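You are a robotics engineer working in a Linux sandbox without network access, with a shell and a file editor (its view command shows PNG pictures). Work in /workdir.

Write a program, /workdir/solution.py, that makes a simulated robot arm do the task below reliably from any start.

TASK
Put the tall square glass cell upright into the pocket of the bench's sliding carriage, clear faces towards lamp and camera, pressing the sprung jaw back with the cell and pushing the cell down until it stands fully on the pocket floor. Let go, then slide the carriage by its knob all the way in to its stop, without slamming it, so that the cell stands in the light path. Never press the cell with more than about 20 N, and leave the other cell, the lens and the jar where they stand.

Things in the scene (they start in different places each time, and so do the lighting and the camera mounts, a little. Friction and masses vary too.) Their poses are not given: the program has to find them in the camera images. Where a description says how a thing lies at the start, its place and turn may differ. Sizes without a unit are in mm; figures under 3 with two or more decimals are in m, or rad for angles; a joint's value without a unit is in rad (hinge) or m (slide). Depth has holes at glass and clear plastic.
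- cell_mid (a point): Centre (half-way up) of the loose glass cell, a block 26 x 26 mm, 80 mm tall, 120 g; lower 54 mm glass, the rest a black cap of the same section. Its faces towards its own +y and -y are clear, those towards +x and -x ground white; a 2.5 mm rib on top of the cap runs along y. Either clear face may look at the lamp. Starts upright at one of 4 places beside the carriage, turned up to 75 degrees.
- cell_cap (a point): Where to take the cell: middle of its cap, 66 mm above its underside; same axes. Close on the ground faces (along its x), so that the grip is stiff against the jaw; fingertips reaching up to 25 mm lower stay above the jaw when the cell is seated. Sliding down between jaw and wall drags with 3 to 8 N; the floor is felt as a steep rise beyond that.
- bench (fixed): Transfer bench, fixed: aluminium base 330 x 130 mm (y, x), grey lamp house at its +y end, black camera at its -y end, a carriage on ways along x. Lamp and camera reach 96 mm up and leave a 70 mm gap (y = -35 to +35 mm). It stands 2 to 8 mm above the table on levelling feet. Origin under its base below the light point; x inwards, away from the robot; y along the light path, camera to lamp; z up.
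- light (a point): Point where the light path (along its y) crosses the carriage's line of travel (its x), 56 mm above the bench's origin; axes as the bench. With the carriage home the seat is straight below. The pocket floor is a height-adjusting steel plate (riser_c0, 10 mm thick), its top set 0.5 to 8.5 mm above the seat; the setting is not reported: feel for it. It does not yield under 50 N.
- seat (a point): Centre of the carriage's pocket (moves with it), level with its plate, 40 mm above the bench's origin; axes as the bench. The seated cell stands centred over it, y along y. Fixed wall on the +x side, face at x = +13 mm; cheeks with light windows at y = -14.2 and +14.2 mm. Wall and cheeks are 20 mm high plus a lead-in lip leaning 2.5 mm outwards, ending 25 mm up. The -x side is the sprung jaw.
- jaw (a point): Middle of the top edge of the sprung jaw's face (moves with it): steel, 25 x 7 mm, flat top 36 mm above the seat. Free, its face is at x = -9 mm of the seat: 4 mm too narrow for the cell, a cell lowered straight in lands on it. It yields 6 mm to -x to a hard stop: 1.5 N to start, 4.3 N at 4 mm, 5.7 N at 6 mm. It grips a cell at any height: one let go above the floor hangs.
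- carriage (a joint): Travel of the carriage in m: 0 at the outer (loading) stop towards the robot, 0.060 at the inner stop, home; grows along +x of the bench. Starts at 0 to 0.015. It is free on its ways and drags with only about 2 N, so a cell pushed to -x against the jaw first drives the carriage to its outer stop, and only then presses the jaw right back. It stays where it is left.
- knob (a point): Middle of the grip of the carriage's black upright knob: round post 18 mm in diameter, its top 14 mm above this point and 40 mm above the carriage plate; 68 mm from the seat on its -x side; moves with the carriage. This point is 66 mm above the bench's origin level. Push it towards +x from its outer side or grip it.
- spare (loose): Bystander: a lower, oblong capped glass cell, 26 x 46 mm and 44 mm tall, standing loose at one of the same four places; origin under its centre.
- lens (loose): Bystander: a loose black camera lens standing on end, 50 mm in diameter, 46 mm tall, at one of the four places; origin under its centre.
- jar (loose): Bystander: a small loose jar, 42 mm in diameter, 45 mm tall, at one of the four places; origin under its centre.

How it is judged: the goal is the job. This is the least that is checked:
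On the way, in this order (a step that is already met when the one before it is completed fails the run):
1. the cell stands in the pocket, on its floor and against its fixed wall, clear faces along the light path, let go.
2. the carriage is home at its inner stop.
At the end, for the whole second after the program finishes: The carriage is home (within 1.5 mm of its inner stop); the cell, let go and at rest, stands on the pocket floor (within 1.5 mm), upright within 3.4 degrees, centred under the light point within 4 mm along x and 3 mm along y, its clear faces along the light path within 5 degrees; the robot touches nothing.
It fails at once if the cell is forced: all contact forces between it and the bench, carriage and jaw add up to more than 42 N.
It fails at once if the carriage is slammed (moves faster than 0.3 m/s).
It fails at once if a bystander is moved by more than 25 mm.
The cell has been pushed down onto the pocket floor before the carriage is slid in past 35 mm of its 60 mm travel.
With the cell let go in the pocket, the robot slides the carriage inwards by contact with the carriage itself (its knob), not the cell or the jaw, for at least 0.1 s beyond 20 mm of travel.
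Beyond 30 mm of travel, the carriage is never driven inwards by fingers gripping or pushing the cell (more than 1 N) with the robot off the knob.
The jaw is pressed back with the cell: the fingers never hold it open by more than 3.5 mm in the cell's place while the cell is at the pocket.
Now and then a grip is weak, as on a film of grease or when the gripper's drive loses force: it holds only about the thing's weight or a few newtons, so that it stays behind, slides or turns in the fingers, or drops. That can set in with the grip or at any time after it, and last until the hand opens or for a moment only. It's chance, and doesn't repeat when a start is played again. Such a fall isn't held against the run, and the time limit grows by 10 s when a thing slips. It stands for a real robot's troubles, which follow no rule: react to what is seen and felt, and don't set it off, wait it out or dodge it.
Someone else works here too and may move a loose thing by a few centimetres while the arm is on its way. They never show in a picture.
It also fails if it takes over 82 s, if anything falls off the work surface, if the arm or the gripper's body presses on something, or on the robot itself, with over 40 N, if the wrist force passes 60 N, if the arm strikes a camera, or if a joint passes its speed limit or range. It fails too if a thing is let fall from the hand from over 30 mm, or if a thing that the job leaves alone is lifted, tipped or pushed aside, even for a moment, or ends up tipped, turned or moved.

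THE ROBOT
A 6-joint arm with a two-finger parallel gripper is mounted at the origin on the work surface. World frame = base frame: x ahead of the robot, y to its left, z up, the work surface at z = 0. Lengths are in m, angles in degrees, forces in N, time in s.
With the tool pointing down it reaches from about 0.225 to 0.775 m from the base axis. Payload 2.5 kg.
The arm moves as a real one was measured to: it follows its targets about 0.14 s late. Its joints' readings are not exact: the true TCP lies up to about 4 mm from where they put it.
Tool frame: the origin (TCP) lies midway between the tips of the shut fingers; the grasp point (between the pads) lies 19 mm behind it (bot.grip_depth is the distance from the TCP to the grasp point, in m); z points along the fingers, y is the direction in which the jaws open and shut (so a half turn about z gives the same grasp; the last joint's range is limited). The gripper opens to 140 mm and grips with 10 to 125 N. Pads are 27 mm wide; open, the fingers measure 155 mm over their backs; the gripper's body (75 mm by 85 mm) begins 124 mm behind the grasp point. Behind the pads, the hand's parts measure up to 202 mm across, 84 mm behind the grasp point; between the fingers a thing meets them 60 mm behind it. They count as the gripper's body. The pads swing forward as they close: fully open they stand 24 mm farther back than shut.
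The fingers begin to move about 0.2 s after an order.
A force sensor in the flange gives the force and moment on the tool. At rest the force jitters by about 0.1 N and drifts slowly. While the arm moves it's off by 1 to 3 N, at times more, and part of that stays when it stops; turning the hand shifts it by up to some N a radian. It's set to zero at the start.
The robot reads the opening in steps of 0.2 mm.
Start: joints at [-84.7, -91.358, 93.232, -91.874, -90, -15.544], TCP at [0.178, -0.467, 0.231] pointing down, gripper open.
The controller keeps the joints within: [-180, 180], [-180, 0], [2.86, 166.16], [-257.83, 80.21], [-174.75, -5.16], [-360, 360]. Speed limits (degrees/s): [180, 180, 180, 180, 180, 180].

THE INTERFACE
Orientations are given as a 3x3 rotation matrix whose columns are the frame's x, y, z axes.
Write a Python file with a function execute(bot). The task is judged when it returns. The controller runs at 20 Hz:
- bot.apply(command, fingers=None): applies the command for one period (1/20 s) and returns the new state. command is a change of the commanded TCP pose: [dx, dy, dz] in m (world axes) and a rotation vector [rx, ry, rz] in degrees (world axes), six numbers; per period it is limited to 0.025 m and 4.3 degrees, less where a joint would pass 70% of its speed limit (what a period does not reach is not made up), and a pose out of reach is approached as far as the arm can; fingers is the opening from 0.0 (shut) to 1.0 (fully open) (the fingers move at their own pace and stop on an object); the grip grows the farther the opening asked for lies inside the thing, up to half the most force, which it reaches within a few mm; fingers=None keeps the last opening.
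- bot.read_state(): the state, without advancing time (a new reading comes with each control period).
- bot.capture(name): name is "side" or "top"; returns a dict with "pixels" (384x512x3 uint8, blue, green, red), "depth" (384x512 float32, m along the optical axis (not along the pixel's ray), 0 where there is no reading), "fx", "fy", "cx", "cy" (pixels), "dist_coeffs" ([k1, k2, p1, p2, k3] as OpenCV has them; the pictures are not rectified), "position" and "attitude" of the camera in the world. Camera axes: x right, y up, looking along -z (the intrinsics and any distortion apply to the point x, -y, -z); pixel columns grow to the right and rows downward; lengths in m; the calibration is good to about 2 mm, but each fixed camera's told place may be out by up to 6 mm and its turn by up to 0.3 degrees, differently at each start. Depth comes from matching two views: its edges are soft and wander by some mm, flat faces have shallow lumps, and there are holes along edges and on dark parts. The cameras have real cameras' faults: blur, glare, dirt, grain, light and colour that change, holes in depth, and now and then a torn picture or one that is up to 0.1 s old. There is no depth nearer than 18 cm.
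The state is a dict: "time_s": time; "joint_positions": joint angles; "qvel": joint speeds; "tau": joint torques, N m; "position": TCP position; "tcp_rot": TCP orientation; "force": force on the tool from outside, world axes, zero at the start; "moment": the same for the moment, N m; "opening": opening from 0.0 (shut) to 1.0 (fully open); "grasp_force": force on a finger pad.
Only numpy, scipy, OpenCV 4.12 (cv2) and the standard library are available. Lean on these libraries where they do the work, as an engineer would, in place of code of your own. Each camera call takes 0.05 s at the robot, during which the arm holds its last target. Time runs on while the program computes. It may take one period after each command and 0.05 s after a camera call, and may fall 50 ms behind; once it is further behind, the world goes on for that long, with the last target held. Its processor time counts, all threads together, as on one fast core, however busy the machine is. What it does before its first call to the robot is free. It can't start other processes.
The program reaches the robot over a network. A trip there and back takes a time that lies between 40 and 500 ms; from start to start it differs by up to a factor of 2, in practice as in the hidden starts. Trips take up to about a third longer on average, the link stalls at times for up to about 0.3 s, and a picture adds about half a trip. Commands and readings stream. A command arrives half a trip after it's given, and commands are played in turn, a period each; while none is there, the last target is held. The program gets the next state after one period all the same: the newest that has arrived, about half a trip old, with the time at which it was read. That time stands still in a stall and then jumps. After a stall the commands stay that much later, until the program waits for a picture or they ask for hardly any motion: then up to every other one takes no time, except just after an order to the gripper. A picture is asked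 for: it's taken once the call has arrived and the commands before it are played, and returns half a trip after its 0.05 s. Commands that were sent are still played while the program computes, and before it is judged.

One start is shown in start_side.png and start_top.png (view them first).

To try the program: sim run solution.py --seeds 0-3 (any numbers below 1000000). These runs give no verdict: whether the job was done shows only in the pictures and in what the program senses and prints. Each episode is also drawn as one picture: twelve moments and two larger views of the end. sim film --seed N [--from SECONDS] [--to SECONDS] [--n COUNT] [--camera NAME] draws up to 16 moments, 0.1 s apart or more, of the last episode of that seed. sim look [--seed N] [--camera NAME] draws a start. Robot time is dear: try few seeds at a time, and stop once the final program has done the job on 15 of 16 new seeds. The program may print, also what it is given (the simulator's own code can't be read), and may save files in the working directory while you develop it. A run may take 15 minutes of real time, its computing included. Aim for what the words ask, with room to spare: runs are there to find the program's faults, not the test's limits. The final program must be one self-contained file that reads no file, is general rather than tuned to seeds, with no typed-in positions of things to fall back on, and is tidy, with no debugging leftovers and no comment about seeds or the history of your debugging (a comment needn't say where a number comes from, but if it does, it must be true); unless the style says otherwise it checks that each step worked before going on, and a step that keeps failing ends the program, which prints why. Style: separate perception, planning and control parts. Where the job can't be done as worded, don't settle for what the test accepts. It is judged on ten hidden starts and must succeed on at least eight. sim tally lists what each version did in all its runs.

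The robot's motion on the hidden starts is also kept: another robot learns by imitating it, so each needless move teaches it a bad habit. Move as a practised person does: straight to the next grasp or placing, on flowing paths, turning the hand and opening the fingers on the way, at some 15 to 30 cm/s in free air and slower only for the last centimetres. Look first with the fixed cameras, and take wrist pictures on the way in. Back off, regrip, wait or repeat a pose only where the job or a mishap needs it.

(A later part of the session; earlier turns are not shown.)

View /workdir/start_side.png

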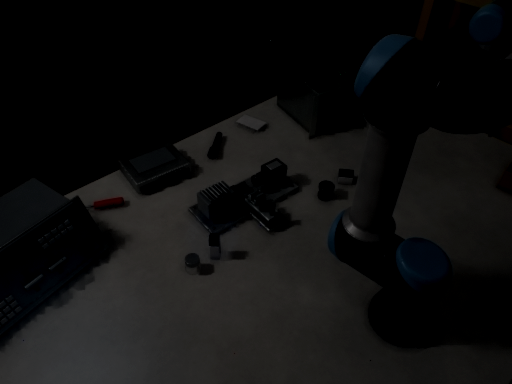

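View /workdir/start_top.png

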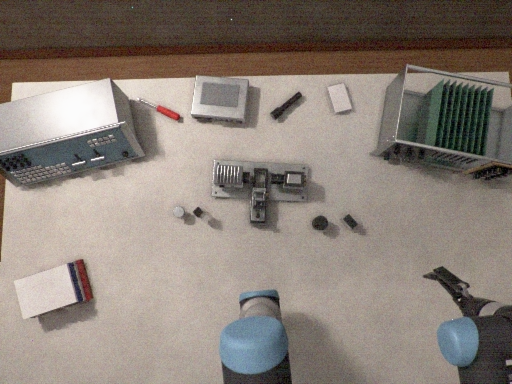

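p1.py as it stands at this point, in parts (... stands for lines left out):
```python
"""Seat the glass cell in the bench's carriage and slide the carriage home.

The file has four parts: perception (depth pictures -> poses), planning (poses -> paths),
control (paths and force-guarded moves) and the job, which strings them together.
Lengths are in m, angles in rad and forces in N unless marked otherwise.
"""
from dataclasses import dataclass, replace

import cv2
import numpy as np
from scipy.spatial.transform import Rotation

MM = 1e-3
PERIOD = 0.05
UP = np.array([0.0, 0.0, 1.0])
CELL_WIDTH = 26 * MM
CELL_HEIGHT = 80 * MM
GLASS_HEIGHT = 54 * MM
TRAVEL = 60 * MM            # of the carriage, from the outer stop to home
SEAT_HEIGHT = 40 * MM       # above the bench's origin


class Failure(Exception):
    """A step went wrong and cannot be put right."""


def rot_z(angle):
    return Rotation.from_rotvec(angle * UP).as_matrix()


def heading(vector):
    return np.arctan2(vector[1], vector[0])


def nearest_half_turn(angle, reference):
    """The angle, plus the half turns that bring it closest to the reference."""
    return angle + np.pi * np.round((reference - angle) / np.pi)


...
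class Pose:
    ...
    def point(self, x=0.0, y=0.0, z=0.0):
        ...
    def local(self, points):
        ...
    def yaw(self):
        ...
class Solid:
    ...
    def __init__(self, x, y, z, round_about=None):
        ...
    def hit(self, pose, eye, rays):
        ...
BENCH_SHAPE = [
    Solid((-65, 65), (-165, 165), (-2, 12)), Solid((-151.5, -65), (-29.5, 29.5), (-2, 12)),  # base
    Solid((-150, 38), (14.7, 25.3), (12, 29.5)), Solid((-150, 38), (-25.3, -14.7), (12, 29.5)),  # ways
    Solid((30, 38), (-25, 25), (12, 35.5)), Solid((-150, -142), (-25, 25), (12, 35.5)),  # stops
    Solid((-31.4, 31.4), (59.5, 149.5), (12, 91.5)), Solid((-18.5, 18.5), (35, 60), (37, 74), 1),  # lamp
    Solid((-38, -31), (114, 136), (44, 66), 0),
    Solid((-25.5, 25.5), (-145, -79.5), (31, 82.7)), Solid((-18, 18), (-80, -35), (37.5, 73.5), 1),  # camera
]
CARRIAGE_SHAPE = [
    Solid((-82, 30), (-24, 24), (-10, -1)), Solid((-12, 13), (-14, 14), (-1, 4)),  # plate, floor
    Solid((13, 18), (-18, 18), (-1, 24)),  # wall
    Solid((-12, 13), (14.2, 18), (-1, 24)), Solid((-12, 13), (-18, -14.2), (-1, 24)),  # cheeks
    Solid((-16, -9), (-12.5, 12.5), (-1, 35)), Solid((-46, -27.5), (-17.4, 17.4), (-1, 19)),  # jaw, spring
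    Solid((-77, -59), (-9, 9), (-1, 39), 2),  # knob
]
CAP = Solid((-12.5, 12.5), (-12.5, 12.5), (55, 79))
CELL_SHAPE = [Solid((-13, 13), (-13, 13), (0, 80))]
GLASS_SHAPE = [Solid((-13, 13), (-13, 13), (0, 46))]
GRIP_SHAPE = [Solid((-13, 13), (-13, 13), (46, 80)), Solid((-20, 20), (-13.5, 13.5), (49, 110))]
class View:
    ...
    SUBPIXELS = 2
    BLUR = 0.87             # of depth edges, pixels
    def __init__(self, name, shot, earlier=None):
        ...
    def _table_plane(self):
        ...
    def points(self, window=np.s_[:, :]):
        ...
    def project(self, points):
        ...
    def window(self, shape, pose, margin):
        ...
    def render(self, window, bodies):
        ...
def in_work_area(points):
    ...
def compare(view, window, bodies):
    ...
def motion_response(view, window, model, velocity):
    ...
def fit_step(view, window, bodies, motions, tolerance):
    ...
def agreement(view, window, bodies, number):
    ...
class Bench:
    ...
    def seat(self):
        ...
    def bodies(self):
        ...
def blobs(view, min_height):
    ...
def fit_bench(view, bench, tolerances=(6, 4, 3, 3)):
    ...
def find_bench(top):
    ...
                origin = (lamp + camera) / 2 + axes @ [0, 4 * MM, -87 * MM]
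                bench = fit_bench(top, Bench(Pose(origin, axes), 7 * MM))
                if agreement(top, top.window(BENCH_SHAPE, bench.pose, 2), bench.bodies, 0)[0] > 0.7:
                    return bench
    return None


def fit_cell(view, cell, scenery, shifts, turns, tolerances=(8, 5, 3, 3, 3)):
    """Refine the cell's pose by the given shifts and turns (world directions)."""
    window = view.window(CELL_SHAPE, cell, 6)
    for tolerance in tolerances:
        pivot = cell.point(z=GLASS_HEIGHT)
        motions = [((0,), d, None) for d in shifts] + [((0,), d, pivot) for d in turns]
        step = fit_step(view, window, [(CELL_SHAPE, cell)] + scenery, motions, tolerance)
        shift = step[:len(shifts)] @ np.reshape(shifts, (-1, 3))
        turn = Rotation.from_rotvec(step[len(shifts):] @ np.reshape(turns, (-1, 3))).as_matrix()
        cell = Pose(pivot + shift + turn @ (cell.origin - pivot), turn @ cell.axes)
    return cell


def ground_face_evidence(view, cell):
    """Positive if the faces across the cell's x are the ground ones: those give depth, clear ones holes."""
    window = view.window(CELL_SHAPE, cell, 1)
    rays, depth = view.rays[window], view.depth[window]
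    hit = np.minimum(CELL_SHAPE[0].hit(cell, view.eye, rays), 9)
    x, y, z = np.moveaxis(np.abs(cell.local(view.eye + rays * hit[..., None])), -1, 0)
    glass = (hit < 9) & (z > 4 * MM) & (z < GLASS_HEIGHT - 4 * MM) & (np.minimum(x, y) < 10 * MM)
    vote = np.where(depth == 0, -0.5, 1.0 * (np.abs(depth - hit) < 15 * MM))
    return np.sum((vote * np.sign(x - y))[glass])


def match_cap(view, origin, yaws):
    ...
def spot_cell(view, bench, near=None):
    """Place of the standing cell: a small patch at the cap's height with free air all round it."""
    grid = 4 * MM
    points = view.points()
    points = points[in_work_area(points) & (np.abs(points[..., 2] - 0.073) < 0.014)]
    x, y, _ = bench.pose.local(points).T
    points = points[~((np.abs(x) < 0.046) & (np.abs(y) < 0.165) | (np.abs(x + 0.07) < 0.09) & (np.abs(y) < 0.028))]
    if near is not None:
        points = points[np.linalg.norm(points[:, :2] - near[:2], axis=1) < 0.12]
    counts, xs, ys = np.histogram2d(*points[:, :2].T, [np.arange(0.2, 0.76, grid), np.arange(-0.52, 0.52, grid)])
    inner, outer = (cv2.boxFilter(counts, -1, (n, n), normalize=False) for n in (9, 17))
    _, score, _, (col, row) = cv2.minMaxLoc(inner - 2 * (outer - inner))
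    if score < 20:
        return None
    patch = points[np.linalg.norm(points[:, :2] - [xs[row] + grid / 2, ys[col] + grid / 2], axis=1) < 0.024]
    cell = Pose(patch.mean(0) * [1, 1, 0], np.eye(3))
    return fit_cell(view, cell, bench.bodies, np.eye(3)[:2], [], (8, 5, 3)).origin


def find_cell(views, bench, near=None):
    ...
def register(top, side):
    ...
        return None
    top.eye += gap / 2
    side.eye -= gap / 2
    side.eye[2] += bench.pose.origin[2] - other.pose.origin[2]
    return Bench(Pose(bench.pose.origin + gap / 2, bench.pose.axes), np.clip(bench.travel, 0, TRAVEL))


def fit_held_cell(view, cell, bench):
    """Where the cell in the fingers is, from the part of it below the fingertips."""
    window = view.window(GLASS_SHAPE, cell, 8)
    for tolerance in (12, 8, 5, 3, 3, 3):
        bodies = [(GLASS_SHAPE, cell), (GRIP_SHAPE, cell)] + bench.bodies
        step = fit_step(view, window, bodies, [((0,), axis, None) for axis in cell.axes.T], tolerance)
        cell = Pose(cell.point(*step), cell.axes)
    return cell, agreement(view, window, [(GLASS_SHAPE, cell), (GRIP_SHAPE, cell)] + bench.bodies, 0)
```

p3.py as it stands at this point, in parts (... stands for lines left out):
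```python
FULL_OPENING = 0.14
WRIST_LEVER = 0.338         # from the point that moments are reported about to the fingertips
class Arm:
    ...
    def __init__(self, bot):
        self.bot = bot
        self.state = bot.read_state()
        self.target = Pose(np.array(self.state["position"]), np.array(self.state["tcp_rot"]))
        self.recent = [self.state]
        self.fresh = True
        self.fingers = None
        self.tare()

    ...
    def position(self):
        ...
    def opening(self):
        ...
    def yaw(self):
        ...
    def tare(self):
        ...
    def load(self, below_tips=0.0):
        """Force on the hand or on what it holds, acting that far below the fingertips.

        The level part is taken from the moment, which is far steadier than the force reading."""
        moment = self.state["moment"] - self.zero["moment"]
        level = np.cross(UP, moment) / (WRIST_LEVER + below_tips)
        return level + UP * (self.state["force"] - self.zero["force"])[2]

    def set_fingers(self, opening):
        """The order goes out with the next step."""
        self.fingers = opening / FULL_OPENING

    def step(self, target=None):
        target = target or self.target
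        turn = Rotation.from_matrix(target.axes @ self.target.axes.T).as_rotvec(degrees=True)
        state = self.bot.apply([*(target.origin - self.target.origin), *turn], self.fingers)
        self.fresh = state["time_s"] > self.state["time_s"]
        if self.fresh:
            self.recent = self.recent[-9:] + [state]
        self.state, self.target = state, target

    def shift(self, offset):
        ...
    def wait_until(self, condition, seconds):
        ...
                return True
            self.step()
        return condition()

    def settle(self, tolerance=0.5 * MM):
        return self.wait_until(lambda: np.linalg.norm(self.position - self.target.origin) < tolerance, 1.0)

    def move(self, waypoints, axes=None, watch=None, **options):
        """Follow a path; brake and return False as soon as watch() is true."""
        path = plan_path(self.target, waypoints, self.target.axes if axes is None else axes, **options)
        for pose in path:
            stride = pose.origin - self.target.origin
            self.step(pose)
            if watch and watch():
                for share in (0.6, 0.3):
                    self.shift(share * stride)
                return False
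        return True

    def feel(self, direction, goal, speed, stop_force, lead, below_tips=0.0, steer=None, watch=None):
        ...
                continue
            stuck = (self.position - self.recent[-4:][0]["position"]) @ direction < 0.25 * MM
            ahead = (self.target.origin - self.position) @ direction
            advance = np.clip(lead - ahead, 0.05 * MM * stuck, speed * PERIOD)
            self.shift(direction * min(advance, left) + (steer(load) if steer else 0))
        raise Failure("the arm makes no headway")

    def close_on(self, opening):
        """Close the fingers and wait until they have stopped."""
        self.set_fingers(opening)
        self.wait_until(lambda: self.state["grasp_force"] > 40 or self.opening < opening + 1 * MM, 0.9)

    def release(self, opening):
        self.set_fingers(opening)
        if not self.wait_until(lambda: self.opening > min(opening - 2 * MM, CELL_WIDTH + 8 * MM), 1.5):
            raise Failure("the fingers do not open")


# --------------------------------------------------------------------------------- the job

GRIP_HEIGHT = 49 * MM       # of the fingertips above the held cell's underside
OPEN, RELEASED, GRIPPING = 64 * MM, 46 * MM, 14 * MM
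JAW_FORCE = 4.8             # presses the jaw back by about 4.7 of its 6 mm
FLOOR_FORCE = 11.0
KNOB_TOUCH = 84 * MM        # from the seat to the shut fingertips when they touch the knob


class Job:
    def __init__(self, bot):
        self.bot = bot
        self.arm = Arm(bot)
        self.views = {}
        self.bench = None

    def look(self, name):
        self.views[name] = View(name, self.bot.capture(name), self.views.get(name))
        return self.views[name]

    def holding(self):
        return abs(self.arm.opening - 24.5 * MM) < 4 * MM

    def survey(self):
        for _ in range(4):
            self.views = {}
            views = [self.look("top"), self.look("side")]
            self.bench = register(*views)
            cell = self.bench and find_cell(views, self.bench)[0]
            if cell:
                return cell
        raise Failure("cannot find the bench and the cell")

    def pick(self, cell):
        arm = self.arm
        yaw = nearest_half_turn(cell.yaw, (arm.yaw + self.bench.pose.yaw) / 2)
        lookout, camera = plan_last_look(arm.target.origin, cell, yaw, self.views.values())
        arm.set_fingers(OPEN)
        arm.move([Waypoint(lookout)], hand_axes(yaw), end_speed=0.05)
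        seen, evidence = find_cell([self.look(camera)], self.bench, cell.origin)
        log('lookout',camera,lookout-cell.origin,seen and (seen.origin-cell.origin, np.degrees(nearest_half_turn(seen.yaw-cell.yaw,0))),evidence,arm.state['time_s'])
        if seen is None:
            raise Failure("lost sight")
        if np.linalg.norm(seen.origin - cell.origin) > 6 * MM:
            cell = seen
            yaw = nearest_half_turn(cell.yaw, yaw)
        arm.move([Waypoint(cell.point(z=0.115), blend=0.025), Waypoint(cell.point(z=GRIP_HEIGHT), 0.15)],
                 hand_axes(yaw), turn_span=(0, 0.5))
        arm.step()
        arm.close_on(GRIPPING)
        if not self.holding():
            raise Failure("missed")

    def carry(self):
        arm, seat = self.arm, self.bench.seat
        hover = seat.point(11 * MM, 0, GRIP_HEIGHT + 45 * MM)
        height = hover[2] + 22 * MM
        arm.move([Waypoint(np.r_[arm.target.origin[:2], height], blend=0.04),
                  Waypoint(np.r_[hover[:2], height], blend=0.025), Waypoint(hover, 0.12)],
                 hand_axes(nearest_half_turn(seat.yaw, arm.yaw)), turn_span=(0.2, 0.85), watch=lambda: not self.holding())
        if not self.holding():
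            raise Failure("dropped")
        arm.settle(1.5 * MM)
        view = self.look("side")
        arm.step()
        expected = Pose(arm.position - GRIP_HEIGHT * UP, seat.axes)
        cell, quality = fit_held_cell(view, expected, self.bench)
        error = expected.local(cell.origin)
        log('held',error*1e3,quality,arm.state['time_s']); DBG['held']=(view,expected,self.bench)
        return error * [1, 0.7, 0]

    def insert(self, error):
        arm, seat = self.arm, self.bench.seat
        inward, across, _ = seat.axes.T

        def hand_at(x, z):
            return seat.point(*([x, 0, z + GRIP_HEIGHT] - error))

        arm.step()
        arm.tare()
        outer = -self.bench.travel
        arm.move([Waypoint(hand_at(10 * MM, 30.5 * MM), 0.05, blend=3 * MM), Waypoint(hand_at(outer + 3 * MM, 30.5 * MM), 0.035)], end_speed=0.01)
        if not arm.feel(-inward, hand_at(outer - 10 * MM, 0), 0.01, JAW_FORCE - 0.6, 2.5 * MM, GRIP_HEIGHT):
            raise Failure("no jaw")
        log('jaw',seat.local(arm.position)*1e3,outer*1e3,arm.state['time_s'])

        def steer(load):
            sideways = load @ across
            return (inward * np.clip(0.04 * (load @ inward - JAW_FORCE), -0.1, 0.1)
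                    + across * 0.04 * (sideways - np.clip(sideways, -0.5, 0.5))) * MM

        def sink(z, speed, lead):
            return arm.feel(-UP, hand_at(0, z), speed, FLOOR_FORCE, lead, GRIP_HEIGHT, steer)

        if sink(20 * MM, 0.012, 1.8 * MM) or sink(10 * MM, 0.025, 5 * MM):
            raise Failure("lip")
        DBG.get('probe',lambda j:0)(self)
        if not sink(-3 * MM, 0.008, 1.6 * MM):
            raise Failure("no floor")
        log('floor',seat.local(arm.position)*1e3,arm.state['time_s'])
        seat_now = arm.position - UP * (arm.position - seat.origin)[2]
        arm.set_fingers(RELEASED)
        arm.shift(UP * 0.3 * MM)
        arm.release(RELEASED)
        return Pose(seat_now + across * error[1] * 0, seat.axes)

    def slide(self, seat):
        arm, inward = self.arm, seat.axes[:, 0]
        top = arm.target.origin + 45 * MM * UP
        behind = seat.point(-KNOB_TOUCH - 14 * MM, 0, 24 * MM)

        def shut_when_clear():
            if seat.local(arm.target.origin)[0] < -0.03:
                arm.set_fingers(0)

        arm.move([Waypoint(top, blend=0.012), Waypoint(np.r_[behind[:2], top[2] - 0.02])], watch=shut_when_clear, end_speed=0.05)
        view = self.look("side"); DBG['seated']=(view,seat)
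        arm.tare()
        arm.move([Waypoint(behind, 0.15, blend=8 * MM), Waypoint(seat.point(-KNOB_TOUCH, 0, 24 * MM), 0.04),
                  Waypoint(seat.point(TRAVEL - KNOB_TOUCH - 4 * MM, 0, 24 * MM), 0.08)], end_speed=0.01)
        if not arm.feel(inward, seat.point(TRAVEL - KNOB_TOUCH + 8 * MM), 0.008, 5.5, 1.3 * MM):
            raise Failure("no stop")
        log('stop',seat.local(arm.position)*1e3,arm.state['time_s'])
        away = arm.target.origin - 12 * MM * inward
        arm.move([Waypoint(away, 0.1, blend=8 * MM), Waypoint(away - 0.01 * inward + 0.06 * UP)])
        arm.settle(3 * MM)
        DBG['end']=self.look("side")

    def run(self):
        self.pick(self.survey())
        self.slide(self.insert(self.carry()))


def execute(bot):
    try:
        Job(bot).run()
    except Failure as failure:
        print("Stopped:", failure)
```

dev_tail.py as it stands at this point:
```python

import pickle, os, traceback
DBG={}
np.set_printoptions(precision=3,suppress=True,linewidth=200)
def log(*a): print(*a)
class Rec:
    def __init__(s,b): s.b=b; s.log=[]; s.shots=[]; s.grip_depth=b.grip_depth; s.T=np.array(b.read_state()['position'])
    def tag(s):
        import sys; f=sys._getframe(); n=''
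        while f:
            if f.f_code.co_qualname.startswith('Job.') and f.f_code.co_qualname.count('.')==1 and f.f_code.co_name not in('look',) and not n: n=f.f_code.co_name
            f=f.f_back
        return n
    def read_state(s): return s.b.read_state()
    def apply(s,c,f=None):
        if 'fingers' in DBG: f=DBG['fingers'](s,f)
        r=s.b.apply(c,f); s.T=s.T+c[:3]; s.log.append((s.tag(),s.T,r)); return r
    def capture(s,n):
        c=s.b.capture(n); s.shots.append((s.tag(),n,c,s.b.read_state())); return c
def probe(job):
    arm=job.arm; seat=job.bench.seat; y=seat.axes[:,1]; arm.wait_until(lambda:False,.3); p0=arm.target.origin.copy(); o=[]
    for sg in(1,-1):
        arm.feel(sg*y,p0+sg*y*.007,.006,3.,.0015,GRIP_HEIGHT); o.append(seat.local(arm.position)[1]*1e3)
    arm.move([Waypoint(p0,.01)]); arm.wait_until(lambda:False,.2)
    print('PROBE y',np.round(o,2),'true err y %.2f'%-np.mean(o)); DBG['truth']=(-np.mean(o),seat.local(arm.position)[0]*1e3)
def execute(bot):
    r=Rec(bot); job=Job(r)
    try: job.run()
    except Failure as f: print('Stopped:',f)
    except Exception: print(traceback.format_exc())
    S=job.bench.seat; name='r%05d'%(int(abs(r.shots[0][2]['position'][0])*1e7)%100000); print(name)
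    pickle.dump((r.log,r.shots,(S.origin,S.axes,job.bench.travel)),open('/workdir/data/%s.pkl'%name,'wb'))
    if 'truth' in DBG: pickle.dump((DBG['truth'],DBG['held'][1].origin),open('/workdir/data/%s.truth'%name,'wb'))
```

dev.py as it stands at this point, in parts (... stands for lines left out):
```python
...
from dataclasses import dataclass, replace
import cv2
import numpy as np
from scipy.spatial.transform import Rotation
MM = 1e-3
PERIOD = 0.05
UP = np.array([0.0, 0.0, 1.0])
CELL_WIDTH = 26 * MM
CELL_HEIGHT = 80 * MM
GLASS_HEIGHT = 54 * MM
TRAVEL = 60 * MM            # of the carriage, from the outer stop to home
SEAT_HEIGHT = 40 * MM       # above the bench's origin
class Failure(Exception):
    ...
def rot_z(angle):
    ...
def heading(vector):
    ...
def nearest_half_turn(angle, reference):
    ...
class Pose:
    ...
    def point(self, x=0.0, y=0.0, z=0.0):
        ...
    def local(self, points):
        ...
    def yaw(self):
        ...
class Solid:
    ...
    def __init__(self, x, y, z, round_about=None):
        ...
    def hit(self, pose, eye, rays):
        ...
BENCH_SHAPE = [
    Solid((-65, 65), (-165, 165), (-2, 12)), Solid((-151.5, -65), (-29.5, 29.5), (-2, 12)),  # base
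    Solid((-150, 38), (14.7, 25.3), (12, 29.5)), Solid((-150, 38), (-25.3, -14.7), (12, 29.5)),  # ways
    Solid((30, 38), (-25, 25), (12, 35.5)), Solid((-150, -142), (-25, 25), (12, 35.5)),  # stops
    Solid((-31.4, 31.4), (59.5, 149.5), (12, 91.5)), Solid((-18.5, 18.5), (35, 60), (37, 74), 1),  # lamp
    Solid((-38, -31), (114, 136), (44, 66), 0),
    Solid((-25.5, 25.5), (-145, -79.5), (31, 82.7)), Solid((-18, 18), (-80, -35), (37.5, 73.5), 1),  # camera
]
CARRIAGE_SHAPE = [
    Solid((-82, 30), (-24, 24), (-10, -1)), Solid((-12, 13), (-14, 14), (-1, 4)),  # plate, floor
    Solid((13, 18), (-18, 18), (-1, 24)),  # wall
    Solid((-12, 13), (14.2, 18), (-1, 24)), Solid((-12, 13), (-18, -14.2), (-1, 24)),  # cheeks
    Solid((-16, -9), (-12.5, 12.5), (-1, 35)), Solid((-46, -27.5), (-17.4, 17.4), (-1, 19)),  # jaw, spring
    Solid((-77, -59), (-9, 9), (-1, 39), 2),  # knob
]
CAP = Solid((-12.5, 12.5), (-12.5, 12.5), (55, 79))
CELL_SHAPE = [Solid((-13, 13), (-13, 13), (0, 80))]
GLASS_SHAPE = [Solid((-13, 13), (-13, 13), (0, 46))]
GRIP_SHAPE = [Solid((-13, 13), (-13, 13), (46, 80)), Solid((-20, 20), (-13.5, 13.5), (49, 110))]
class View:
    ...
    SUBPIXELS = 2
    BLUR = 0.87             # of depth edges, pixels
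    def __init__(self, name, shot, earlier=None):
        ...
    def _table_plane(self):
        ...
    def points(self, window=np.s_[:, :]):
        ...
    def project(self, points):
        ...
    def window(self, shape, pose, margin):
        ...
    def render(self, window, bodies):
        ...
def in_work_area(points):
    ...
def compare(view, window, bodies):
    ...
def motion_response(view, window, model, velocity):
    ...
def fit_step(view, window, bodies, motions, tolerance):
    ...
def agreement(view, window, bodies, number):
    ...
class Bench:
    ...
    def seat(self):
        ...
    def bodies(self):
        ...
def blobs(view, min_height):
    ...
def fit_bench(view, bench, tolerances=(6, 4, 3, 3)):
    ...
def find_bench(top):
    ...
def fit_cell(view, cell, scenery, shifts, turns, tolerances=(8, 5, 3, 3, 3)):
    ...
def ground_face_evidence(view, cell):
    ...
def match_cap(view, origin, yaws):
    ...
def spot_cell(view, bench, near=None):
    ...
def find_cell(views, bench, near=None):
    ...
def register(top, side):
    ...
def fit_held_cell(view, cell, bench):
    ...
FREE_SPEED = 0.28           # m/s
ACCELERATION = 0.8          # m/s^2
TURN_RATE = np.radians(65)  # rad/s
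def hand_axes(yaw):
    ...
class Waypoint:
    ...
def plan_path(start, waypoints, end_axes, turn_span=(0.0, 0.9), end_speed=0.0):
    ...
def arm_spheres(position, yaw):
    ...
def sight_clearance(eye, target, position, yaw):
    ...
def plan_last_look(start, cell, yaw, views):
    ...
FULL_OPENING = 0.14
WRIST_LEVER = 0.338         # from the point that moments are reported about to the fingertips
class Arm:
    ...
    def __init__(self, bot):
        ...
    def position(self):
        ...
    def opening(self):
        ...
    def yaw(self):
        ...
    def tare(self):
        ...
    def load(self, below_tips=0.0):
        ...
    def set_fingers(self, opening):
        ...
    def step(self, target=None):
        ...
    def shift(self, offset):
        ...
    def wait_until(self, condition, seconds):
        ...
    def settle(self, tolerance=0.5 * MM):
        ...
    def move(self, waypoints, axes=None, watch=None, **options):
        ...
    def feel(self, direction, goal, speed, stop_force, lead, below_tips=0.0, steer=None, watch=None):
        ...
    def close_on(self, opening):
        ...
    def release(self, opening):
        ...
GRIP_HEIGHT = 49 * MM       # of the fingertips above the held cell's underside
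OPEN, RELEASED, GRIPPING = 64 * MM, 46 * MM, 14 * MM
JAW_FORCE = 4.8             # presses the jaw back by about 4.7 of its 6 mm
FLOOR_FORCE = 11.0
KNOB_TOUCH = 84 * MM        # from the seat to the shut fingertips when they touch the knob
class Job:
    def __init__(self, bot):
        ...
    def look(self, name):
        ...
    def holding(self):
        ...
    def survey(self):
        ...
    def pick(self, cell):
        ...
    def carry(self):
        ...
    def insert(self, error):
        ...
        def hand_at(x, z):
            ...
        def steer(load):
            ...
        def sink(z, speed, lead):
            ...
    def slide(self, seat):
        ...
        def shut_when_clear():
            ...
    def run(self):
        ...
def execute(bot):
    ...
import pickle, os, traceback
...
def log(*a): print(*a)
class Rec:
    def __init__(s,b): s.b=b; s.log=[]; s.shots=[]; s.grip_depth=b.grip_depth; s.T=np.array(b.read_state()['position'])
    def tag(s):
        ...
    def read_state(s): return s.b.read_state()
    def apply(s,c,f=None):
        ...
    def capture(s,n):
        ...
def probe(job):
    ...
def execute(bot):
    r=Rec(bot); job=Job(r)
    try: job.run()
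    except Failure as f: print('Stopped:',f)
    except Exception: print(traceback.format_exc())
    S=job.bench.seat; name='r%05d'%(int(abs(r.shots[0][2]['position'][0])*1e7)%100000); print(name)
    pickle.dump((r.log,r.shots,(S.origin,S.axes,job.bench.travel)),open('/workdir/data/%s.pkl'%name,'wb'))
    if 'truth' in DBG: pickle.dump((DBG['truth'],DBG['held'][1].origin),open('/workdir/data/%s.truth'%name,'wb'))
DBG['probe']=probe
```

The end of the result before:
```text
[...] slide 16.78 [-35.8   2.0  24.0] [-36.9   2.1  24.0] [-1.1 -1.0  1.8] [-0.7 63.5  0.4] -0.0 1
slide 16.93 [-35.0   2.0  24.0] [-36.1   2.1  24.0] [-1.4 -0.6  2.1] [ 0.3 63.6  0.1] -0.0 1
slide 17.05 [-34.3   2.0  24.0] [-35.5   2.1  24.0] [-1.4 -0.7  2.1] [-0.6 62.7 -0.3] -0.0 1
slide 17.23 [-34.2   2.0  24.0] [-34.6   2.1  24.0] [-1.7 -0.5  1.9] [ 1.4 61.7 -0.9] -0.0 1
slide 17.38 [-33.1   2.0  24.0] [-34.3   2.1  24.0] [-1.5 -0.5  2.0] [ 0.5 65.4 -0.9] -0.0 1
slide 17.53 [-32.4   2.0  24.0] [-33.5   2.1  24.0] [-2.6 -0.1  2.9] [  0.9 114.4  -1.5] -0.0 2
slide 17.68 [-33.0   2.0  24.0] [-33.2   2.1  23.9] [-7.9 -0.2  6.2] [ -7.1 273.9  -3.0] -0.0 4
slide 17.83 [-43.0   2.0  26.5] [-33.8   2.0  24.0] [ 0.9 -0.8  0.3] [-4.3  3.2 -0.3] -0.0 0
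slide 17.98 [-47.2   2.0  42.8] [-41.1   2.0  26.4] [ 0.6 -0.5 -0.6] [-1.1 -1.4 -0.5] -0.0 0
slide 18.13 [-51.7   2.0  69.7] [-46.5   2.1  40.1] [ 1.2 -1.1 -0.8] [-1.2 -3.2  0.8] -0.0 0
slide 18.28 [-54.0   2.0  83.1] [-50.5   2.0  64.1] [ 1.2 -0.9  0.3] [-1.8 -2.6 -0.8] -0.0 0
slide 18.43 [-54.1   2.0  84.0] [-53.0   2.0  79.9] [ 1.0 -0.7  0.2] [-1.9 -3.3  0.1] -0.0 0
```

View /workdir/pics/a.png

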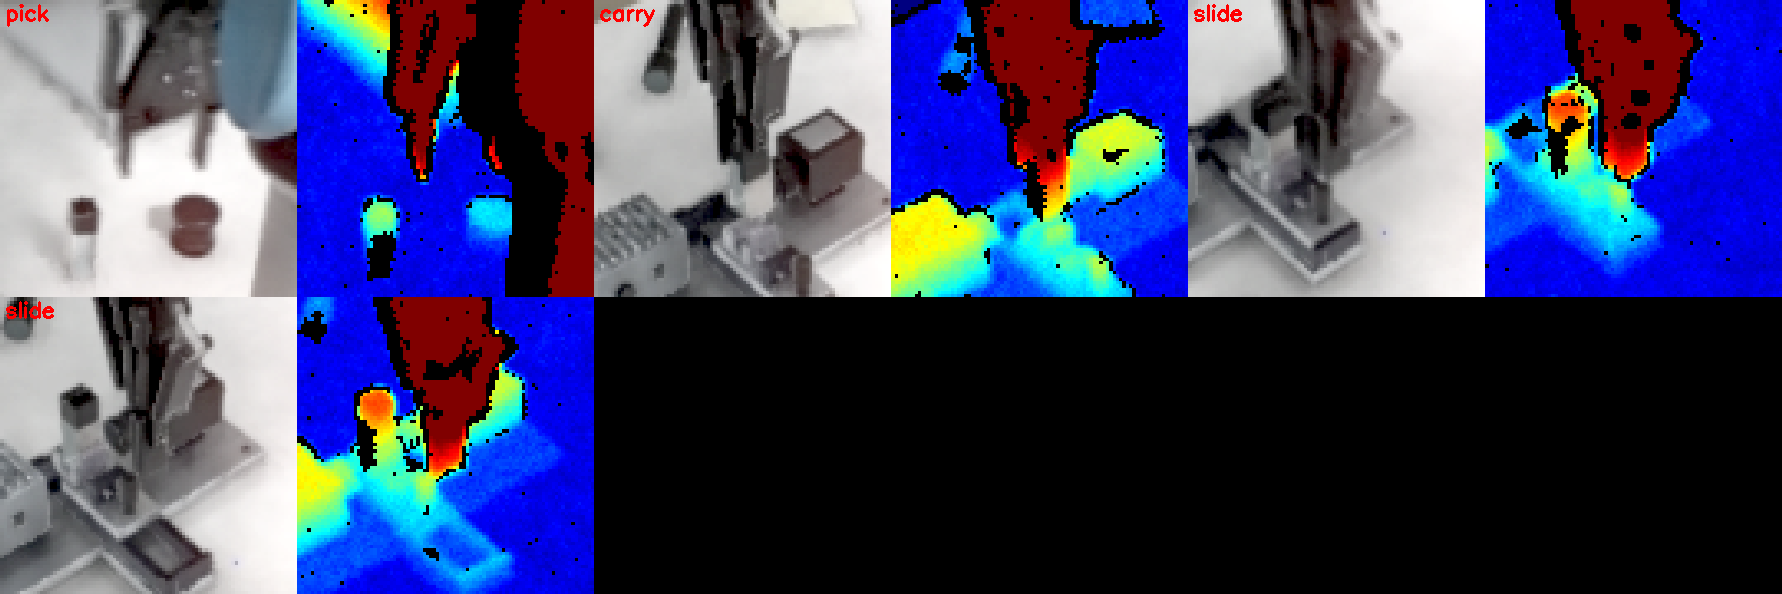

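```bash
cd /workdir; python3 - <<'E'
s=open('p1.py').read()
s=s[:s.index("def fit_held_cell")]+'''def fit_raised_cell(view, cell, heights, bodies_for, turns=()):
    """Fit a cell that is off the work surface: try the given rises of it, and refine the best.

    bodies_for(pose) gives the scene, the cell first. Returns the pose and whether the picture bears it out."""
    window = view.window([Solid((-13, 13), (-13, 13), (min(heights) / MM, 80 + max(heights) / MM))], cell, 7)

    def misfit(height):
        error = compare(view, window, bodies_for(Pose(cell.point(z=height), cell.axes)))[1]
        return np.log1p((error[view.depth[window] > 0] / (12 * MM)) ** 2).sum()

    cell = Pose(cell.point(z=min(heights, key=misfit)), cell.axes)
    cell = fit_cell(view, window, cell, bodies_for, np.eye(3), turns, (12, 8, 5, 3, 3))
    matching, missing = agreement(view, window, bodies_for(cell), 0)
    return cell, matching > 0.15 and missing < 0.5 * matching


def fit_held_cell(view, expected, bench):
    """The cell in the fingers, from the part of it that shows below the fingertips."""
    def bodies_for(cell):
        grip = Pose(np.r_[cell.origin[:2], expected.origin[2]], cell.axes)
        return [(GLASS_SHAPE, cell), (GRIP_SHAPE, grip)] + bench.bodies
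    return fit_raised_cell(view, expected, np.arange(-24, 1, 8) * MM, bodies_for)


def fit_placed_cell(view, seat, bench):
    """The cell standing in the pocket or on its rim."""
    scenery = [(BENCH_SHAPE, bench.pose), (CARRIAGE_SHAPE, seat)]
    return fit_raised_cell(view, seat, np.arange(4, 37, 8) * MM, lambda cell: [(CELL_SHAPE, cell)] + scenery,
                           [seat.axes[:, 0]])
'''
a=s.index("def fit_cell(");b=s.index("def ground_face_evidence")
s=s[:a]+'''def fit_cell(view, window, cell, bodies_for, shifts, turns, tolerances):
    """Refine the cell's pose by shifts along and turns about the given world directions."""
    for tolerance in tolerances:
        pivot = cell.point(z=GLASS_HEIGHT)
        motions = [((0,), d, None) for d in shifts] + [((0,), d, pivot) for d in turns]
        step = fit_step(view, window, bodies_for(cell), motions, tolerance)
        turn = Rotation.from_rotvec(step[len(shifts):] @ np.reshape(turns, (-1, 3))).as_matrix()
        cell = Pose(pivot + step[:len(shifts)] @ shifts + turn @ (cell.origin - pivot), turn @ cell.axes)
    return cell


'''+s[b:]
s=s.replace("""    return fit_cell(view, cell, bench.bodies, np.eye(3)[:2], [], (8, 5, 3)).origin""","""    return fit_cell(view, view.window(CELL_SHAPE, cell, 6), cell, lambda pose: [(CELL_SHAPE, pose)] + bench.bodies,
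                    np.eye(3)[:2], [], (8, 5, 3)).origin""")
s=s.replace('''class Failure(Exception):
    """A step went wrong and cannot be put right."""
''','''class Failure(Exception):
    """A step went wrong and cannot be put right."""


class Mishap(Exception):
    """The cell has to be fetched again: from the given pose, or from wherever it is found."""

    def __init__(self, reason, cell=None):
        super().__init__(reason)
        self.cell = cell
''').replace("dataclass, replace","dataclass")
open('p1.py','w').write(s)

s=open('p3.py').read()
a=s.index("    def feel(");b=s.index("    def close_on")
s=s[:a]+'''    def feel(self, direction, free, goal, speed, stop_force, lead, below_tips=0.0, steer=None):
        """Advance along a direction until the resistance reaches stop_force (True) or the hand
        draws level with the goal (False). Nothing hard is expected before the point `free`.

        The arm gives about 1 mm for 10 N, so from there on the target is kept at most `lead` ahead
        of the last reading. That bounds the force, however late the reading is."""
        for _ in range(round(10 / PERIOD)):
            load = self.load(below_tips)
            if -load @ direction > stop_force:
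                return True
            target, reached = self.target.origin @ direction, self.position @ direction
            if target > goal @ direction:
                return False
            if not self.fresh:
                self.step()
                continue
            room = max(free @ direction, reached) + lead - target
            stuck = reached - self.recent[-4:][0]["position"] @ direction < 0.25 * MM
            pace = self.stride @ direction + 0.5 * ACCELERATION * PERIOD ** 2
            advance = np.clip(min(0.4 * room, pace), 0.05 * MM * stuck, speed * PERIOD)
            self.shift(direction * advance + (steer(load) if steer else 0))
        raise Failure("the arm makes no headway")

'''+s[b:]
s=s.replace("""        self.state, self.target = state, target
""","""        self.stride = target.origin - self.target.origin
        self.state, self.target = state, target
""").replace("""        self.fresh = True
""","""        self.fresh = True
        self.stride = np.zeros(3)
""").replace("""            stride = pose.origin - self.target.origin
""","").replace("""                for share in (0.6, 0.3):
                    self.shift(share * stride)
""","""                for share in (0.7, 0.6, 0.4):
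                    self.shift(share * self.stride)
""")
s=s[:s.index("GRIP_HEIGHT = 49")]+'''GRIP_HEIGHT = 49 * MM       # of the fingertips above the held cell's underside
OPEN, RELEASED, GRIPPING = 64 * MM, 44 * MM, 14 * MM
JAW_FORCE = 4.8             # presses the jaw back by about 4.7 of its 6 mm
FLOOR_FORCE = 11.0
KNOB_TOUCH = 84 * MM        # from the seat to the shut fingertips when they touch the knob


class Job:
    def __init__(self, bot):
        self.bot = bot
        self.arm = Arm(bot)
        self.parking = self.arm.target
        self.views = {}
        self.bench = None
        self.pick_place = None

    def run(self):
        cell = self.survey()
        for _ in range(5):
            try:
                self.grasp(self.approach(cell or self.search()))
                self.carry()
                seat = self.seat_cell()
                return self.slide_home(seat)
            except Mishap as mishap:
                print("Fetching the cell again:", mishap)
                cell = mishap.cell
        raise Failure("the cell could not be seated in five attempts")

    def look(self, name):
        self.views[name] = View(name, self.bot.capture(name), self.views.get(name))
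        return self.views[name]

    def holding(self):
        return abs(self.arm.opening - 24.5 * MM) < 4.5 * MM

    def survey(self):
        """Find bench and cell before the arm moves."""
        for _ in range(4):
            self.views = {}
            views = [self.look("top"), self.look("side")]
            self.bench = register(*views)
            cell = self.bench and find_cell(views, self.bench)[0]
            if cell:
                return cell
        raise Failure("cannot find the bench and the cell")

    def search(self):
        """Take the arm out of the cameras' way and find a cell that was lost."""
        arm = self.arm
        arm.release(OPEN)
        above = np.r_[arm.target.origin[:2], max(arm.target.origin[2], 0.19)]
        arm.move([Waypoint(above, blend=0.03), Waypoint(self.parking.origin)], self.parking.axes, turn_span=(0.2, 1))
        for _ in range(3):
            cell = find_cell([self.look("top"), self.look("side")], self.bench)[0]
            if cell:
                return cell
        raise Failure("the cell is nowhere to be seen standing on the work surface")

    def approach(self, cell):
        """Go to the cell and look once more, as it may have been moved. Returns the pose to grasp."""
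        arm = self.arm
        if cell.origin[2] > 0.02:
            return cell
        yaw = nearest_half_turn(cell.yaw, (arm.yaw + self.bench.pose.yaw) / 2)
        lookout, camera = plan_last_look(arm.target.origin, cell, yaw, self.views.values())
        arm.set_fingers(OPEN)
        rise = [Waypoint(np.r_[arm.target.origin[:2], lookout[2]], blend=0.02)] * int(arm.target.origin[2] < 0.11)
        arm.move(rise + [Waypoint(lookout)], hand_axes(yaw), end_speed=0.05)
        for name in (camera, "top", "side"):
            seen, evidence = find_cell([self.look(name)], self.bench, cell.origin)
            log('lookout',name,lookout-cell.origin,seen and (seen.origin-cell.origin, np.degrees(nearest_half_turn(seen.yaw-cell.yaw,0))),evidence,arm.state['time_s'])
            if seen:
                break
        else:
            raise Mishap("it is no longer in sight")
        turn = nearest_half_turn(seen.yaw - cell.yaw, 0)
        if evidence < 12:
            turn = nearest_half_turn(2 * turn, 0) / 2
        if np.linalg.norm(seen.origin - cell.origin) > 5 * MM or abs(turn) > np.radians(12):
            cell = Pose(seen.origin, rot_z(cell.yaw + turn))
        self.pick_place = cell
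        return cell

    def grasp(self, cell):
        arm = self.arm
        arm.set_fingers(OPEN)
        arm.tare()
        path = [Waypoint(cell.point(z=0.115), blend=0.025), Waypoint(cell.point(z=GRIP_HEIGHT), 0.15)]
        if not arm.move(path, hand_axes(nearest_half_turn(cell.yaw, arm.yaw)), watch=lambda: arm.load()[2] > 10,
                        turn_span=(0, 0.5), brake=False):
            arm.move([Waypoint(cell.point(z=0.12))])
            raise Mishap("a finger came down on something", self.pick_place)
        arm.close_on(GRIPPING)
        log('grasp',arm.opening*1e3,arm.state['grasp_force'],arm.state['time_s'])
        if not self.holding() or arm.state["grasp_force"] < 30:
            arm.release(OPEN)
            raise Mishap("the fingers have no firm hold of it", cell)

    def carry(self):
        """Lift the cell clear of lamp, camera and knob, and bring it over the pocket."""
        arm, seat = self.arm, self.bench.seat
        start = arm.target.origin
        hover = seat.point(12 * MM, 0, GRIP_HEIGHT + 55 * MM)
        height = hover[2] + 14 * MM
        path = [Waypoint(np.r_[start[:2], height], blend=0.04), Waypoint(np.r_[hover[:2], height], blend=0.025),
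                Waypoint(hover, 0.12)]
        arm.move(path, hand_axes(nearest_half_turn(seat.yaw, arm.yaw)), watch=lambda: not self.holding(),
                 turn_span=(0.2, 0.85))
        if not self.holding():
            stayed = np.linalg.norm((arm.position - start)[:2]) < 0.02
            raise Mishap("it slipped from the fingers", self.pick_place if stayed else None)

    def held_offset(self):
        """Where the held cell is, in the seat's axes, from where the hand's pose puts it."""
        arm = self.arm
        arm.settle(1.5 * MM)
        for _ in range(3):
            view = self.look("side")
            arm.step()
            if not self.holding():
                raise Mishap("it slipped from the fingers")
            expected = Pose(arm.position - GRIP_HEIGHT * UP, self.bench.pose.axes)
            cell, seen = fit_held_cell(view, expected, self.bench)
            x, y, z = expected.local(cell.origin)
            log('held',np.array([x,y,z])*1e3,seen,ground_face_evidence(view,cell),arm.state['time_s']); DBG['held']=(view,expected,self.bench)
            if seen and np.hypot(x, y) < 0.016:
                return np.array([x, 0.8 * y, z if z < -5 * MM else 0.0]) + DBG.get('bias',0)
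        print("The held cell cannot be made out; going by touch.")
        return np.array([-5 * MM, 0, 0])

    def seat_cell(self):
        """Put the cell into the pocket, let go and check it. Returns the seat's pose as felt."""
        arm = self.arm
        offset = self.held_offset()
        floor = self.insert(offset)
        self.bench = Bench(self.bench.pose, 0.0)
        seat = Pose(np.r_[arm.position[:2], self.bench.seat.origin[2]], self.bench.pose.axes)
        arm.release(RELEASED)
        sure = floor is not None and floor < 11 * MM and offset[2] == 0
        lookout = seat.point(-KNOB_TOUCH - 14 * MM, 0, 0.093)
        arm.set_fingers(0, delay=0.5)
        arm.move([Waypoint(np.r_[seat.origin[:2], max(arm.target.origin[2] + 0.048, lookout[2] + 0.01)], blend=0.012),
                  Waypoint(lookout)], end_speed=0.05)
        for _ in range(3):
            cell, seen = fit_placed_cell(self.look("side"), self.bench.seat, self.bench)
            x, y, z = self.bench.seat.local(cell.origin)
            lean = np.arccos(min(cell.axes[2, 2], 1))
            log('placed',np.array([x,y,z])*1e3,np.degrees(lean),seen,floor,arm.state['time_s'])
            if seen:
                break
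        else:
            if sure:
                return seat
            raise Mishap("it is not in the pocket")
        if z > 21 * MM:
            raise Mishap("it stands on the pocket's rim", Pose(cell.origin, seat.axes))
        if not sure or z > floor + 7 * MM or lean > np.radians(7):
            self.press_down(seat, z)
        return seat

    def insert(self, offset):
        """Press the jaw back with the cell and push the cell down. Returns the height above the seat
        at which the floor was felt, or None if the cell slid in the fingers instead."""
        arm, seat = self.arm, self.bench.seat
        inward, across, _ = seat.axes.T
        outer, between = -self.bench.travel, 30.5 * MM      # between the lip's height and the jaw's

        def hand_at(x, z):
            return seat.point(*([x, 0, z + GRIP_HEIGHT] - offset))

        def steer(load):
            sideways = load @ across
            return (inward * np.clip(0.04 * (load @ inward - JAW_FORCE), -0.1, 0.1)
                    + across * 0.04 * (sideways - np.clip(sideways, -0.5, 0.5))) * MM

        def sink(free, goal):
            return arm.feel(-UP, hand_at(0, free), hand_at(0, goal), 0.03, FLOOR_FORCE, 1.7 * MM, GRIP_HEIGHT, steer)

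        def height():
            return (arm.position - hand_at(0, 0))[2]

        arm.tare()
        arm.move([Waypoint(hand_at(12 * MM, between), 0.08, blend=4 * MM), Waypoint(hand_at(6 * MM, between), 0.04)],
                 end_speed=0.04)
        if not arm.feel(-inward, hand_at(outer + 3 * MM, 0), hand_at(outer - 12 * MM, 0), 0.04, JAW_FORCE - 0.6,
                        2.2 * MM, GRIP_HEIGHT) or not self.holding():
            self.withdraw("the jaw was not felt")
        log('jaw',seat.local(arm.position)*1e3,outer*1e3,arm.state['time_s'])
        side = 0
        for sidestep in (3 * MM, -6 * MM, 9 * MM, -12 * MM, None):
            if not sink(27 * MM, 18.5 * MM):
                break
            if sidestep is None:
                self.withdraw("it does not go in between the cheeks")
            side = side or -np.sign(arm.contact_offset(GRIP_HEIGHT) @ across)
            log('lip',height()*1e3,arm.contact_offset(GRIP_HEIGHT) @ seat.axes*1e3,arm.load(GRIP_HEIGHT)@ seat.axes)
            lifted = np.r_[arm.target.origin[:2], arm.position[2] + 1.5 * MM]
            arm.move([Waypoint(lifted, 0.03, blend=1 * MM), Waypoint(lifted + side * sidestep * across, 0.02)])
            arm.settle(1 * MM)
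        if 'probe' in DBG: sink(14*MM,14*MM); DBG['probe'](self)
        felt = sink(10.5 * MM, -4.5 * MM)
        log('floor',felt,seat.local(arm.position)*1e3,arm.state['time_s'])
        return height() if felt else None

    def withdraw(self, reason):
        """Take the cell back to where it was picked up, to start afresh from there."""
        arm = self.arm
        if not self.holding():
            raise Mishap("it slipped from the fingers")
        height = self.bench.seat.origin[2] + GRIP_HEIGHT + 0.08
        place = self.pick_place.point(z=GRIP_HEIGHT)
        arm.move([Waypoint(np.r_[arm.target.origin[:2], height], 0.1, blend=0.02),
                  Waypoint(np.r_[place[:2], height], blend=0.03), Waypoint(place + 0.035 * UP)],
                 hand_axes(nearest_half_turn(self.pick_place.yaw, arm.yaw)), turn_span=(0.3, 0.8))
        self.set_down(0.035)
        raise Mishap(reason, self.pick_place)

    def set_down(self, gap):
        """Lower the held cell, about `gap` above the work surface, until it stands, and let go."""
        arm = self.arm
        arm.settle(1 * MM)
        arm.tare()
        start = arm.target.origin
        arm.feel(-UP, start - 0.5 * gap * UP, start - (gap + 0.012) * UP, 0.04, 4.0, 2 * MM)
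        arm.release(OPEN)

    def press_down(self, seat, height):
        """After a slip: press on the cap with the shut fingertips, which needs no grip, until the floor is felt."""
        arm = self.arm
        start = arm.target.origin
        top = seat.point(z=CELL_HEIGHT + height)
        clear = top[2] + 0.02
        arm.move([Waypoint(np.r_[start[:2], clear], blend=0.02), Waypoint(np.r_[top[:2], clear], blend=0.008),
                  Waypoint(top + 0.012 * UP, 0.05)])
        arm.settle()
        arm.tare()
        felt = arm.feel(-UP, top + 7 * MM * UP, seat.point(z=CELL_HEIGHT - 6 * MM), 0.03, FLOOR_FORCE + 1, 1.7 * MM)
        floor = seat.local(arm.position)[2] - CELL_HEIGHT
        log('pressed',felt,floor)
        arm.move([Waypoint(arm.target.origin + 0.015 * UP, blend=0.008), Waypoint(start)], end_speed=0.05)
        if not felt:
            raise Mishap("it is not in the pocket")
        if floor > 14 * MM:
            raise Mishap("it is stuck above the floor", Pose(self.bench.seat.point(z=floor), seat.axes))

    def slide_home(self, seat):
        """Push the knob with the shut fingers until the stop is felt where it should be."""
        arm, inward = self.arm, seat.axes[:, 0]

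        def hand_at(travel):
            return seat.point(travel - KNOB_TOUCH, 0, 24 * MM)

        if not arm.wait_until(lambda: arm.opening < 0.025, 1.0):
            raise Failure("the fingers do not shut")
        arm.tare()
        arm.move([Waypoint(hand_at(-14 * MM), 0.15, blend=8 * MM), Waypoint(hand_at(2 * MM), 0.05)], end_speed=0.05)
        for _ in range(3):
            felt = arm.feel(inward, hand_at(TRAVEL - 2 * MM), hand_at(TRAVEL + 8 * MM), 0.09, 6.5, 1.3 * MM)
            short = (hand_at(TRAVEL) - arm.position) @ inward
            log('stop',felt,short*1e3,arm.state['time_s'])
            if not felt or short < 2.5 * MM:
                break
            arm.wait_until(lambda: arm.load() @ inward > -5, 0.3)
        away = arm.target.origin - 12 * MM * inward
        arm.move([Waypoint(away, 0.1, blend=8 * MM), Waypoint(away - 0.01 * inward + 0.06 * UP)])
        DBG['end']=self.look("side")
        if not felt or short > 2.5 * MM:
            raise Failure("the carriage's inner stop was not felt where it should be")


def execute(bot):
    try:
        Job(bot).run()
    except Failure as failure:
        print("Stopped:", failure)
'''
s=s.replace('''    def set_fingers(self, opening):
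        """The order goes out with the next step."""
        self.fingers = opening / FULL_OPENING
''','''    def contact_offset(self, below_tips):
        """How far from the hand's axis, level, a steady upward force acts."""
        for _ in range(8):
            self.step()
        force, moment = (np.mean([s[key] for s in self.recent[-6:]], axis=0) - self.zero[key]
                         for key in ("force", "moment"))
        level = np.cross(UP, moment) - (WRIST_LEVER + below_tips) * force * [1, 1, 0]
        return level / max(force[2], 1.0)

    def set_fingers(self, opening):
        """The order goes out with the next step."""
        self.fingers = opening / FULL_OPENING
''')
s=s.replace('''        arm.set_fingers(0, delay=0.5)
        arm.move([Waypoint(np.r_[seat.origin[:2], max(arm.target.origin[2] + 0.048, lookout[2] + 0.01)], blend=0.012),
                  Waypoint(lookout)], end_speed=0.05)
''','''
        def shut_once_clear():
            if seat.local(arm.target.origin)[0] < -0.02:
                arm.set_fingers(0)

        clear = max(arm.target.origin[2] + 0.048, lookout[2] + 0.01) + (0 if sure else 0.025)
        arm.move([Waypoint(np.r_[seat.origin[:2], clear], blend=0.012), Waypoint(lookout + (0 if sure else 0.025) * UP)],
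                 watch=shut_once_clear, end_speed=0.05)
''')
s=s.replace("watch=None, **options):","watch=None, brake=True, **options):").replace("for share in (0.7, 0.6, 0.4):","for share in (0.7, 0.6, 0.4) * brake:")
open('p3.py','w').write(s)
s=open('dev_tail.py').read()
s=s.replace("arm.feel(sg*y,p0+sg*y*.007,.006,3.,.0015,GRIP_HEIGHT)","arm.feel(sg*y,arm.target.origin,p0+sg*y*.007,.01,3.,.0015,GRIP_HEIGHT)")
open('dev_tail.py','w').write(s)
E
(cat p1.py p2.py p3.py dev_tail.py; echo "DBG['probe']=probe") > dev.py;  sim run dev.py --seeds 7-14 | grep -v drawn
```

```text
seed 7: ran (19.68 s, 0.12 s of it while the program computed)
  peaks (forces smoothed over 0.04 s; joint_speed as a share of its limit): {'wrist_N': 16.09, 'joint_speed': 0.26}
  printed:
    lookout side [-0.041 -0.044  0.137] (array([-0.,  0.,  0.]), np.float64(0.0)) 79.5 2.1167
    grasp 23.936 62.1855890750885 3.65
    held [-4.221  3.533  2.808] True 99.5 6.2333
    jaw [-0.835 -2.865 79.662] -4.826461876962087 7.6833
    PROBE y [-3.48 -6.86] true err y 5.17
    floor True [-1.246 -3.866 56.94 ] 13.3333
    placed [-0.205 -5.511  8.118] 6.38879524768741 True 0.007940459137958059 14.6833
    stop True -0.4075186597025892 17.4833
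    r34625
seed 8: ran (19.14 s, 0.05 s of it while the program computed)
  peaks (forces smoothed over 0.04 s; joint_speed as a share of its limit): {'wrist_N': 16.35, 'joint_speed': 0.4}; upsets: ['cell was moved 16 mm at 2.0 s']
  printed:
    lookout side [-0.012 -0.016  0.127] (array([0.009, 0.015, 0.   ]), np.float64(9.000000000000004)) 47.0 2.2583
    grasp 23.936 62.58782386779785 3.675
    held [-4.445 -6.449  4.079] True 80.0 5.3417
    jaw [-6.401  5.122 79.686] -11.396230319647398 6.7917
    PROBE y [5.48 2.35] true err y -3.91
    floor True [-6.933  4.858 52.365] 13.0417
    placed [0.102 1.265 3.696] 1.1907154430166267 True 0.0033647188064460654 14.3917
    stop True -0.4583658694007232 17.0083
    r56834
seed 9: ran (24.75 s, 0.2 s of it while the program computed)
  peaks (forces smoothed over 0.04 s; joint_speed as a share of its limit): {'wrist_N': 15.56, 'joint_speed': 0.33}; upsets: ['cell was moved 22 mm at 3.0 s']
  printed:
    lookout side [-0.005 -0.019  0.127] (array([-0.019, -0.011,  0.   ]), np.float64(2.999999999999998)) 53.5 3.3583
    grasp 23.936 62.09644317626953 4.7333
    held [ 5.485  3.516 -5.793] True 78.0 7.1
    jaw [-14.383  -2.82   85.482] -10.198561302534987 8.35
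    PROBE y [-1.46 -4.87] true err y 3.16
    floor True [-14.845  -2.962  57.697] 14.9
    placed [-0.631 -2.082  8.477] 3.514362546110593 True 0.0029036481252508323 16.35
    pressed True 0.010180646385866798
    stop True -1.1383409082371647 22.6167
    r56220
seed 10: ran (24.06 s, 0.07 s of it while the program computed)
  peaks (forces smoothed over 0.04 s; joint_speed as a share of its limit): {'wrist_N': 14.68, 'joint_speed': 0.27}
  printed:
    lookout side [-0.012 -0.016  0.127] (array([-0.   , -0.001,  0.   ]), np.float64(0.0)) 74.0 3.2167
    grasp 23.936 62.868157625198364 4.5583
    held [-1.743 -1.058 -0.797] True 58.5 6.45
    jaw [-4.291  0.799 79.666] -6.704969552607372 7.8
    PROBE y [ 1.87 -1.26] true err y -0.30
    floor True [-4.645  0.724 50.98 ] 14.7
    placed [-0.575 -5.711  0.114] 7.312151232836588 True 0.00198019180200161 16.1
    pressed True 0.003467369588112598
    stop True -0.7194214418850595 21.8917
    r21348
seed 11: ran (21.02 s, 0.08 s of it while the program computed)
  peaks (forces smoothed over 0.04 s; joint_speed as a share of its limit): {'wrist_N': 13.94, 'joint_speed': 0.5}
  printed:
    lookout side [-0.02  -0.067  0.139] (array([-0.   ,  0.001,  0.   ]), np.float64(0.0)) 80.0 3.5917
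    grasp 23.936 63.1810998916626 5.1583
    held [-0.898  2.218 -0.453] True 87.5 8.225
    jaw [-3.127 -1.775 79.647] -3.576411246611376 9.625
    PROBE y [-0.16 -3.44] true err y 1.80
    floor True [-3.583 -1.852 57.141] 14.925
    placed [-2.359 -0.178  9.027] 0.47258094181474963 True 0.008141474905720897 16.225
    stop True -0.6810389660562992 18.8917
    r22177
seed 12: ran (20.87 s, 0.07 s of it while the program computed)
  peaks (forces smoothed over 0.04 s; joint_speed as a share of its limit): {'wrist_N': 18.36, 'joint_speed': 0.3}
  printed:
    lookout top [-0.035 -0.036  0.135] (array([ 0.001, -0.001,  0.   ]), np.float64(2.9999999999999916)) 7.5 2.475
    grasp 23.936 62.22541093826294 3.9667
    held [-4.762  3.151 -0.657] True 104.0 6.7583
    jaw [ 0.553 -2.578 79.668] -4.195976307673485 8.1667
    PROBE y [-2.44 -5.4 ] true err y 3.92
    floor True [ 0.104 -2.937 52.004] 14.5583
    placed [-0.67  -1.5    4.511] 2.0182045169392206 True 0.003003520165087814 15.9667
    stop True -0.37000957954389213 18.7083
    r37355
seed 13: ran (20.73 s, 0.05 s of it while the program computed)
  peaks (forces smoothed over 0.04 s; joint_speed as a share of its limit): {'wrist_N': 13.55, 'joint_speed': 0.36}; upsets: ['cell was moved 32 mm at 3.0 s']
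  printed:
    lookout side [-0.011 -0.059  0.137] (array([-0.017, -0.026,  0.   ]), np.float64(0.0)) 42.5 3.5667
    grasp 23.936 62.284995317459106 4.9917
    held [-0.432 -0.645  0.044] True 47.0 7.7083
    jaw [-1.919  0.468 79.628] -0.5968297443255899 9.2583
    PROBE y [ 1.95 -1.2 ] true err y -0.37
    floor True [-2.424  0.497 57.502] 14.6583
    placed [-0.765 -3.237  8.676] 3.0612989360323435 True 0.008502487124619637 16.0083
    stop True -0.11911018962207831 18.5833
    r03128
seed 14: ran (21.3 s, 0.11 s of it while the program computed)
  peaks (forces smoothed over 0.04 s; joint_speed as a share of its limit): {'wrist_N': 15.41, 'joint_speed': 0.27}
  printed:
    lookout side [-0.027 -0.065  0.139] (array([-0.,  0.,  0.]), np.float64(0.0)) 58.5 3.5667
    grasp 23.936 63.160579204559326 5.1333
    held [ 0.041 -1.261  3.943] True 77.0 8.0
    jaw [-8.259  1.053 79.606] -8.604666010787145 9.4
    PROBE y [ 2.08 -1.1 ] true err y -0.49
    floor True [-8.856  0.836 54.029] 15.15
    placed [-2.507  0.794  5.2  ] 0.6825200513176123 True 0.0050294972829128815 16.5
    stop True -0.6671127876218997 19.1667
    r64109
8 run
```

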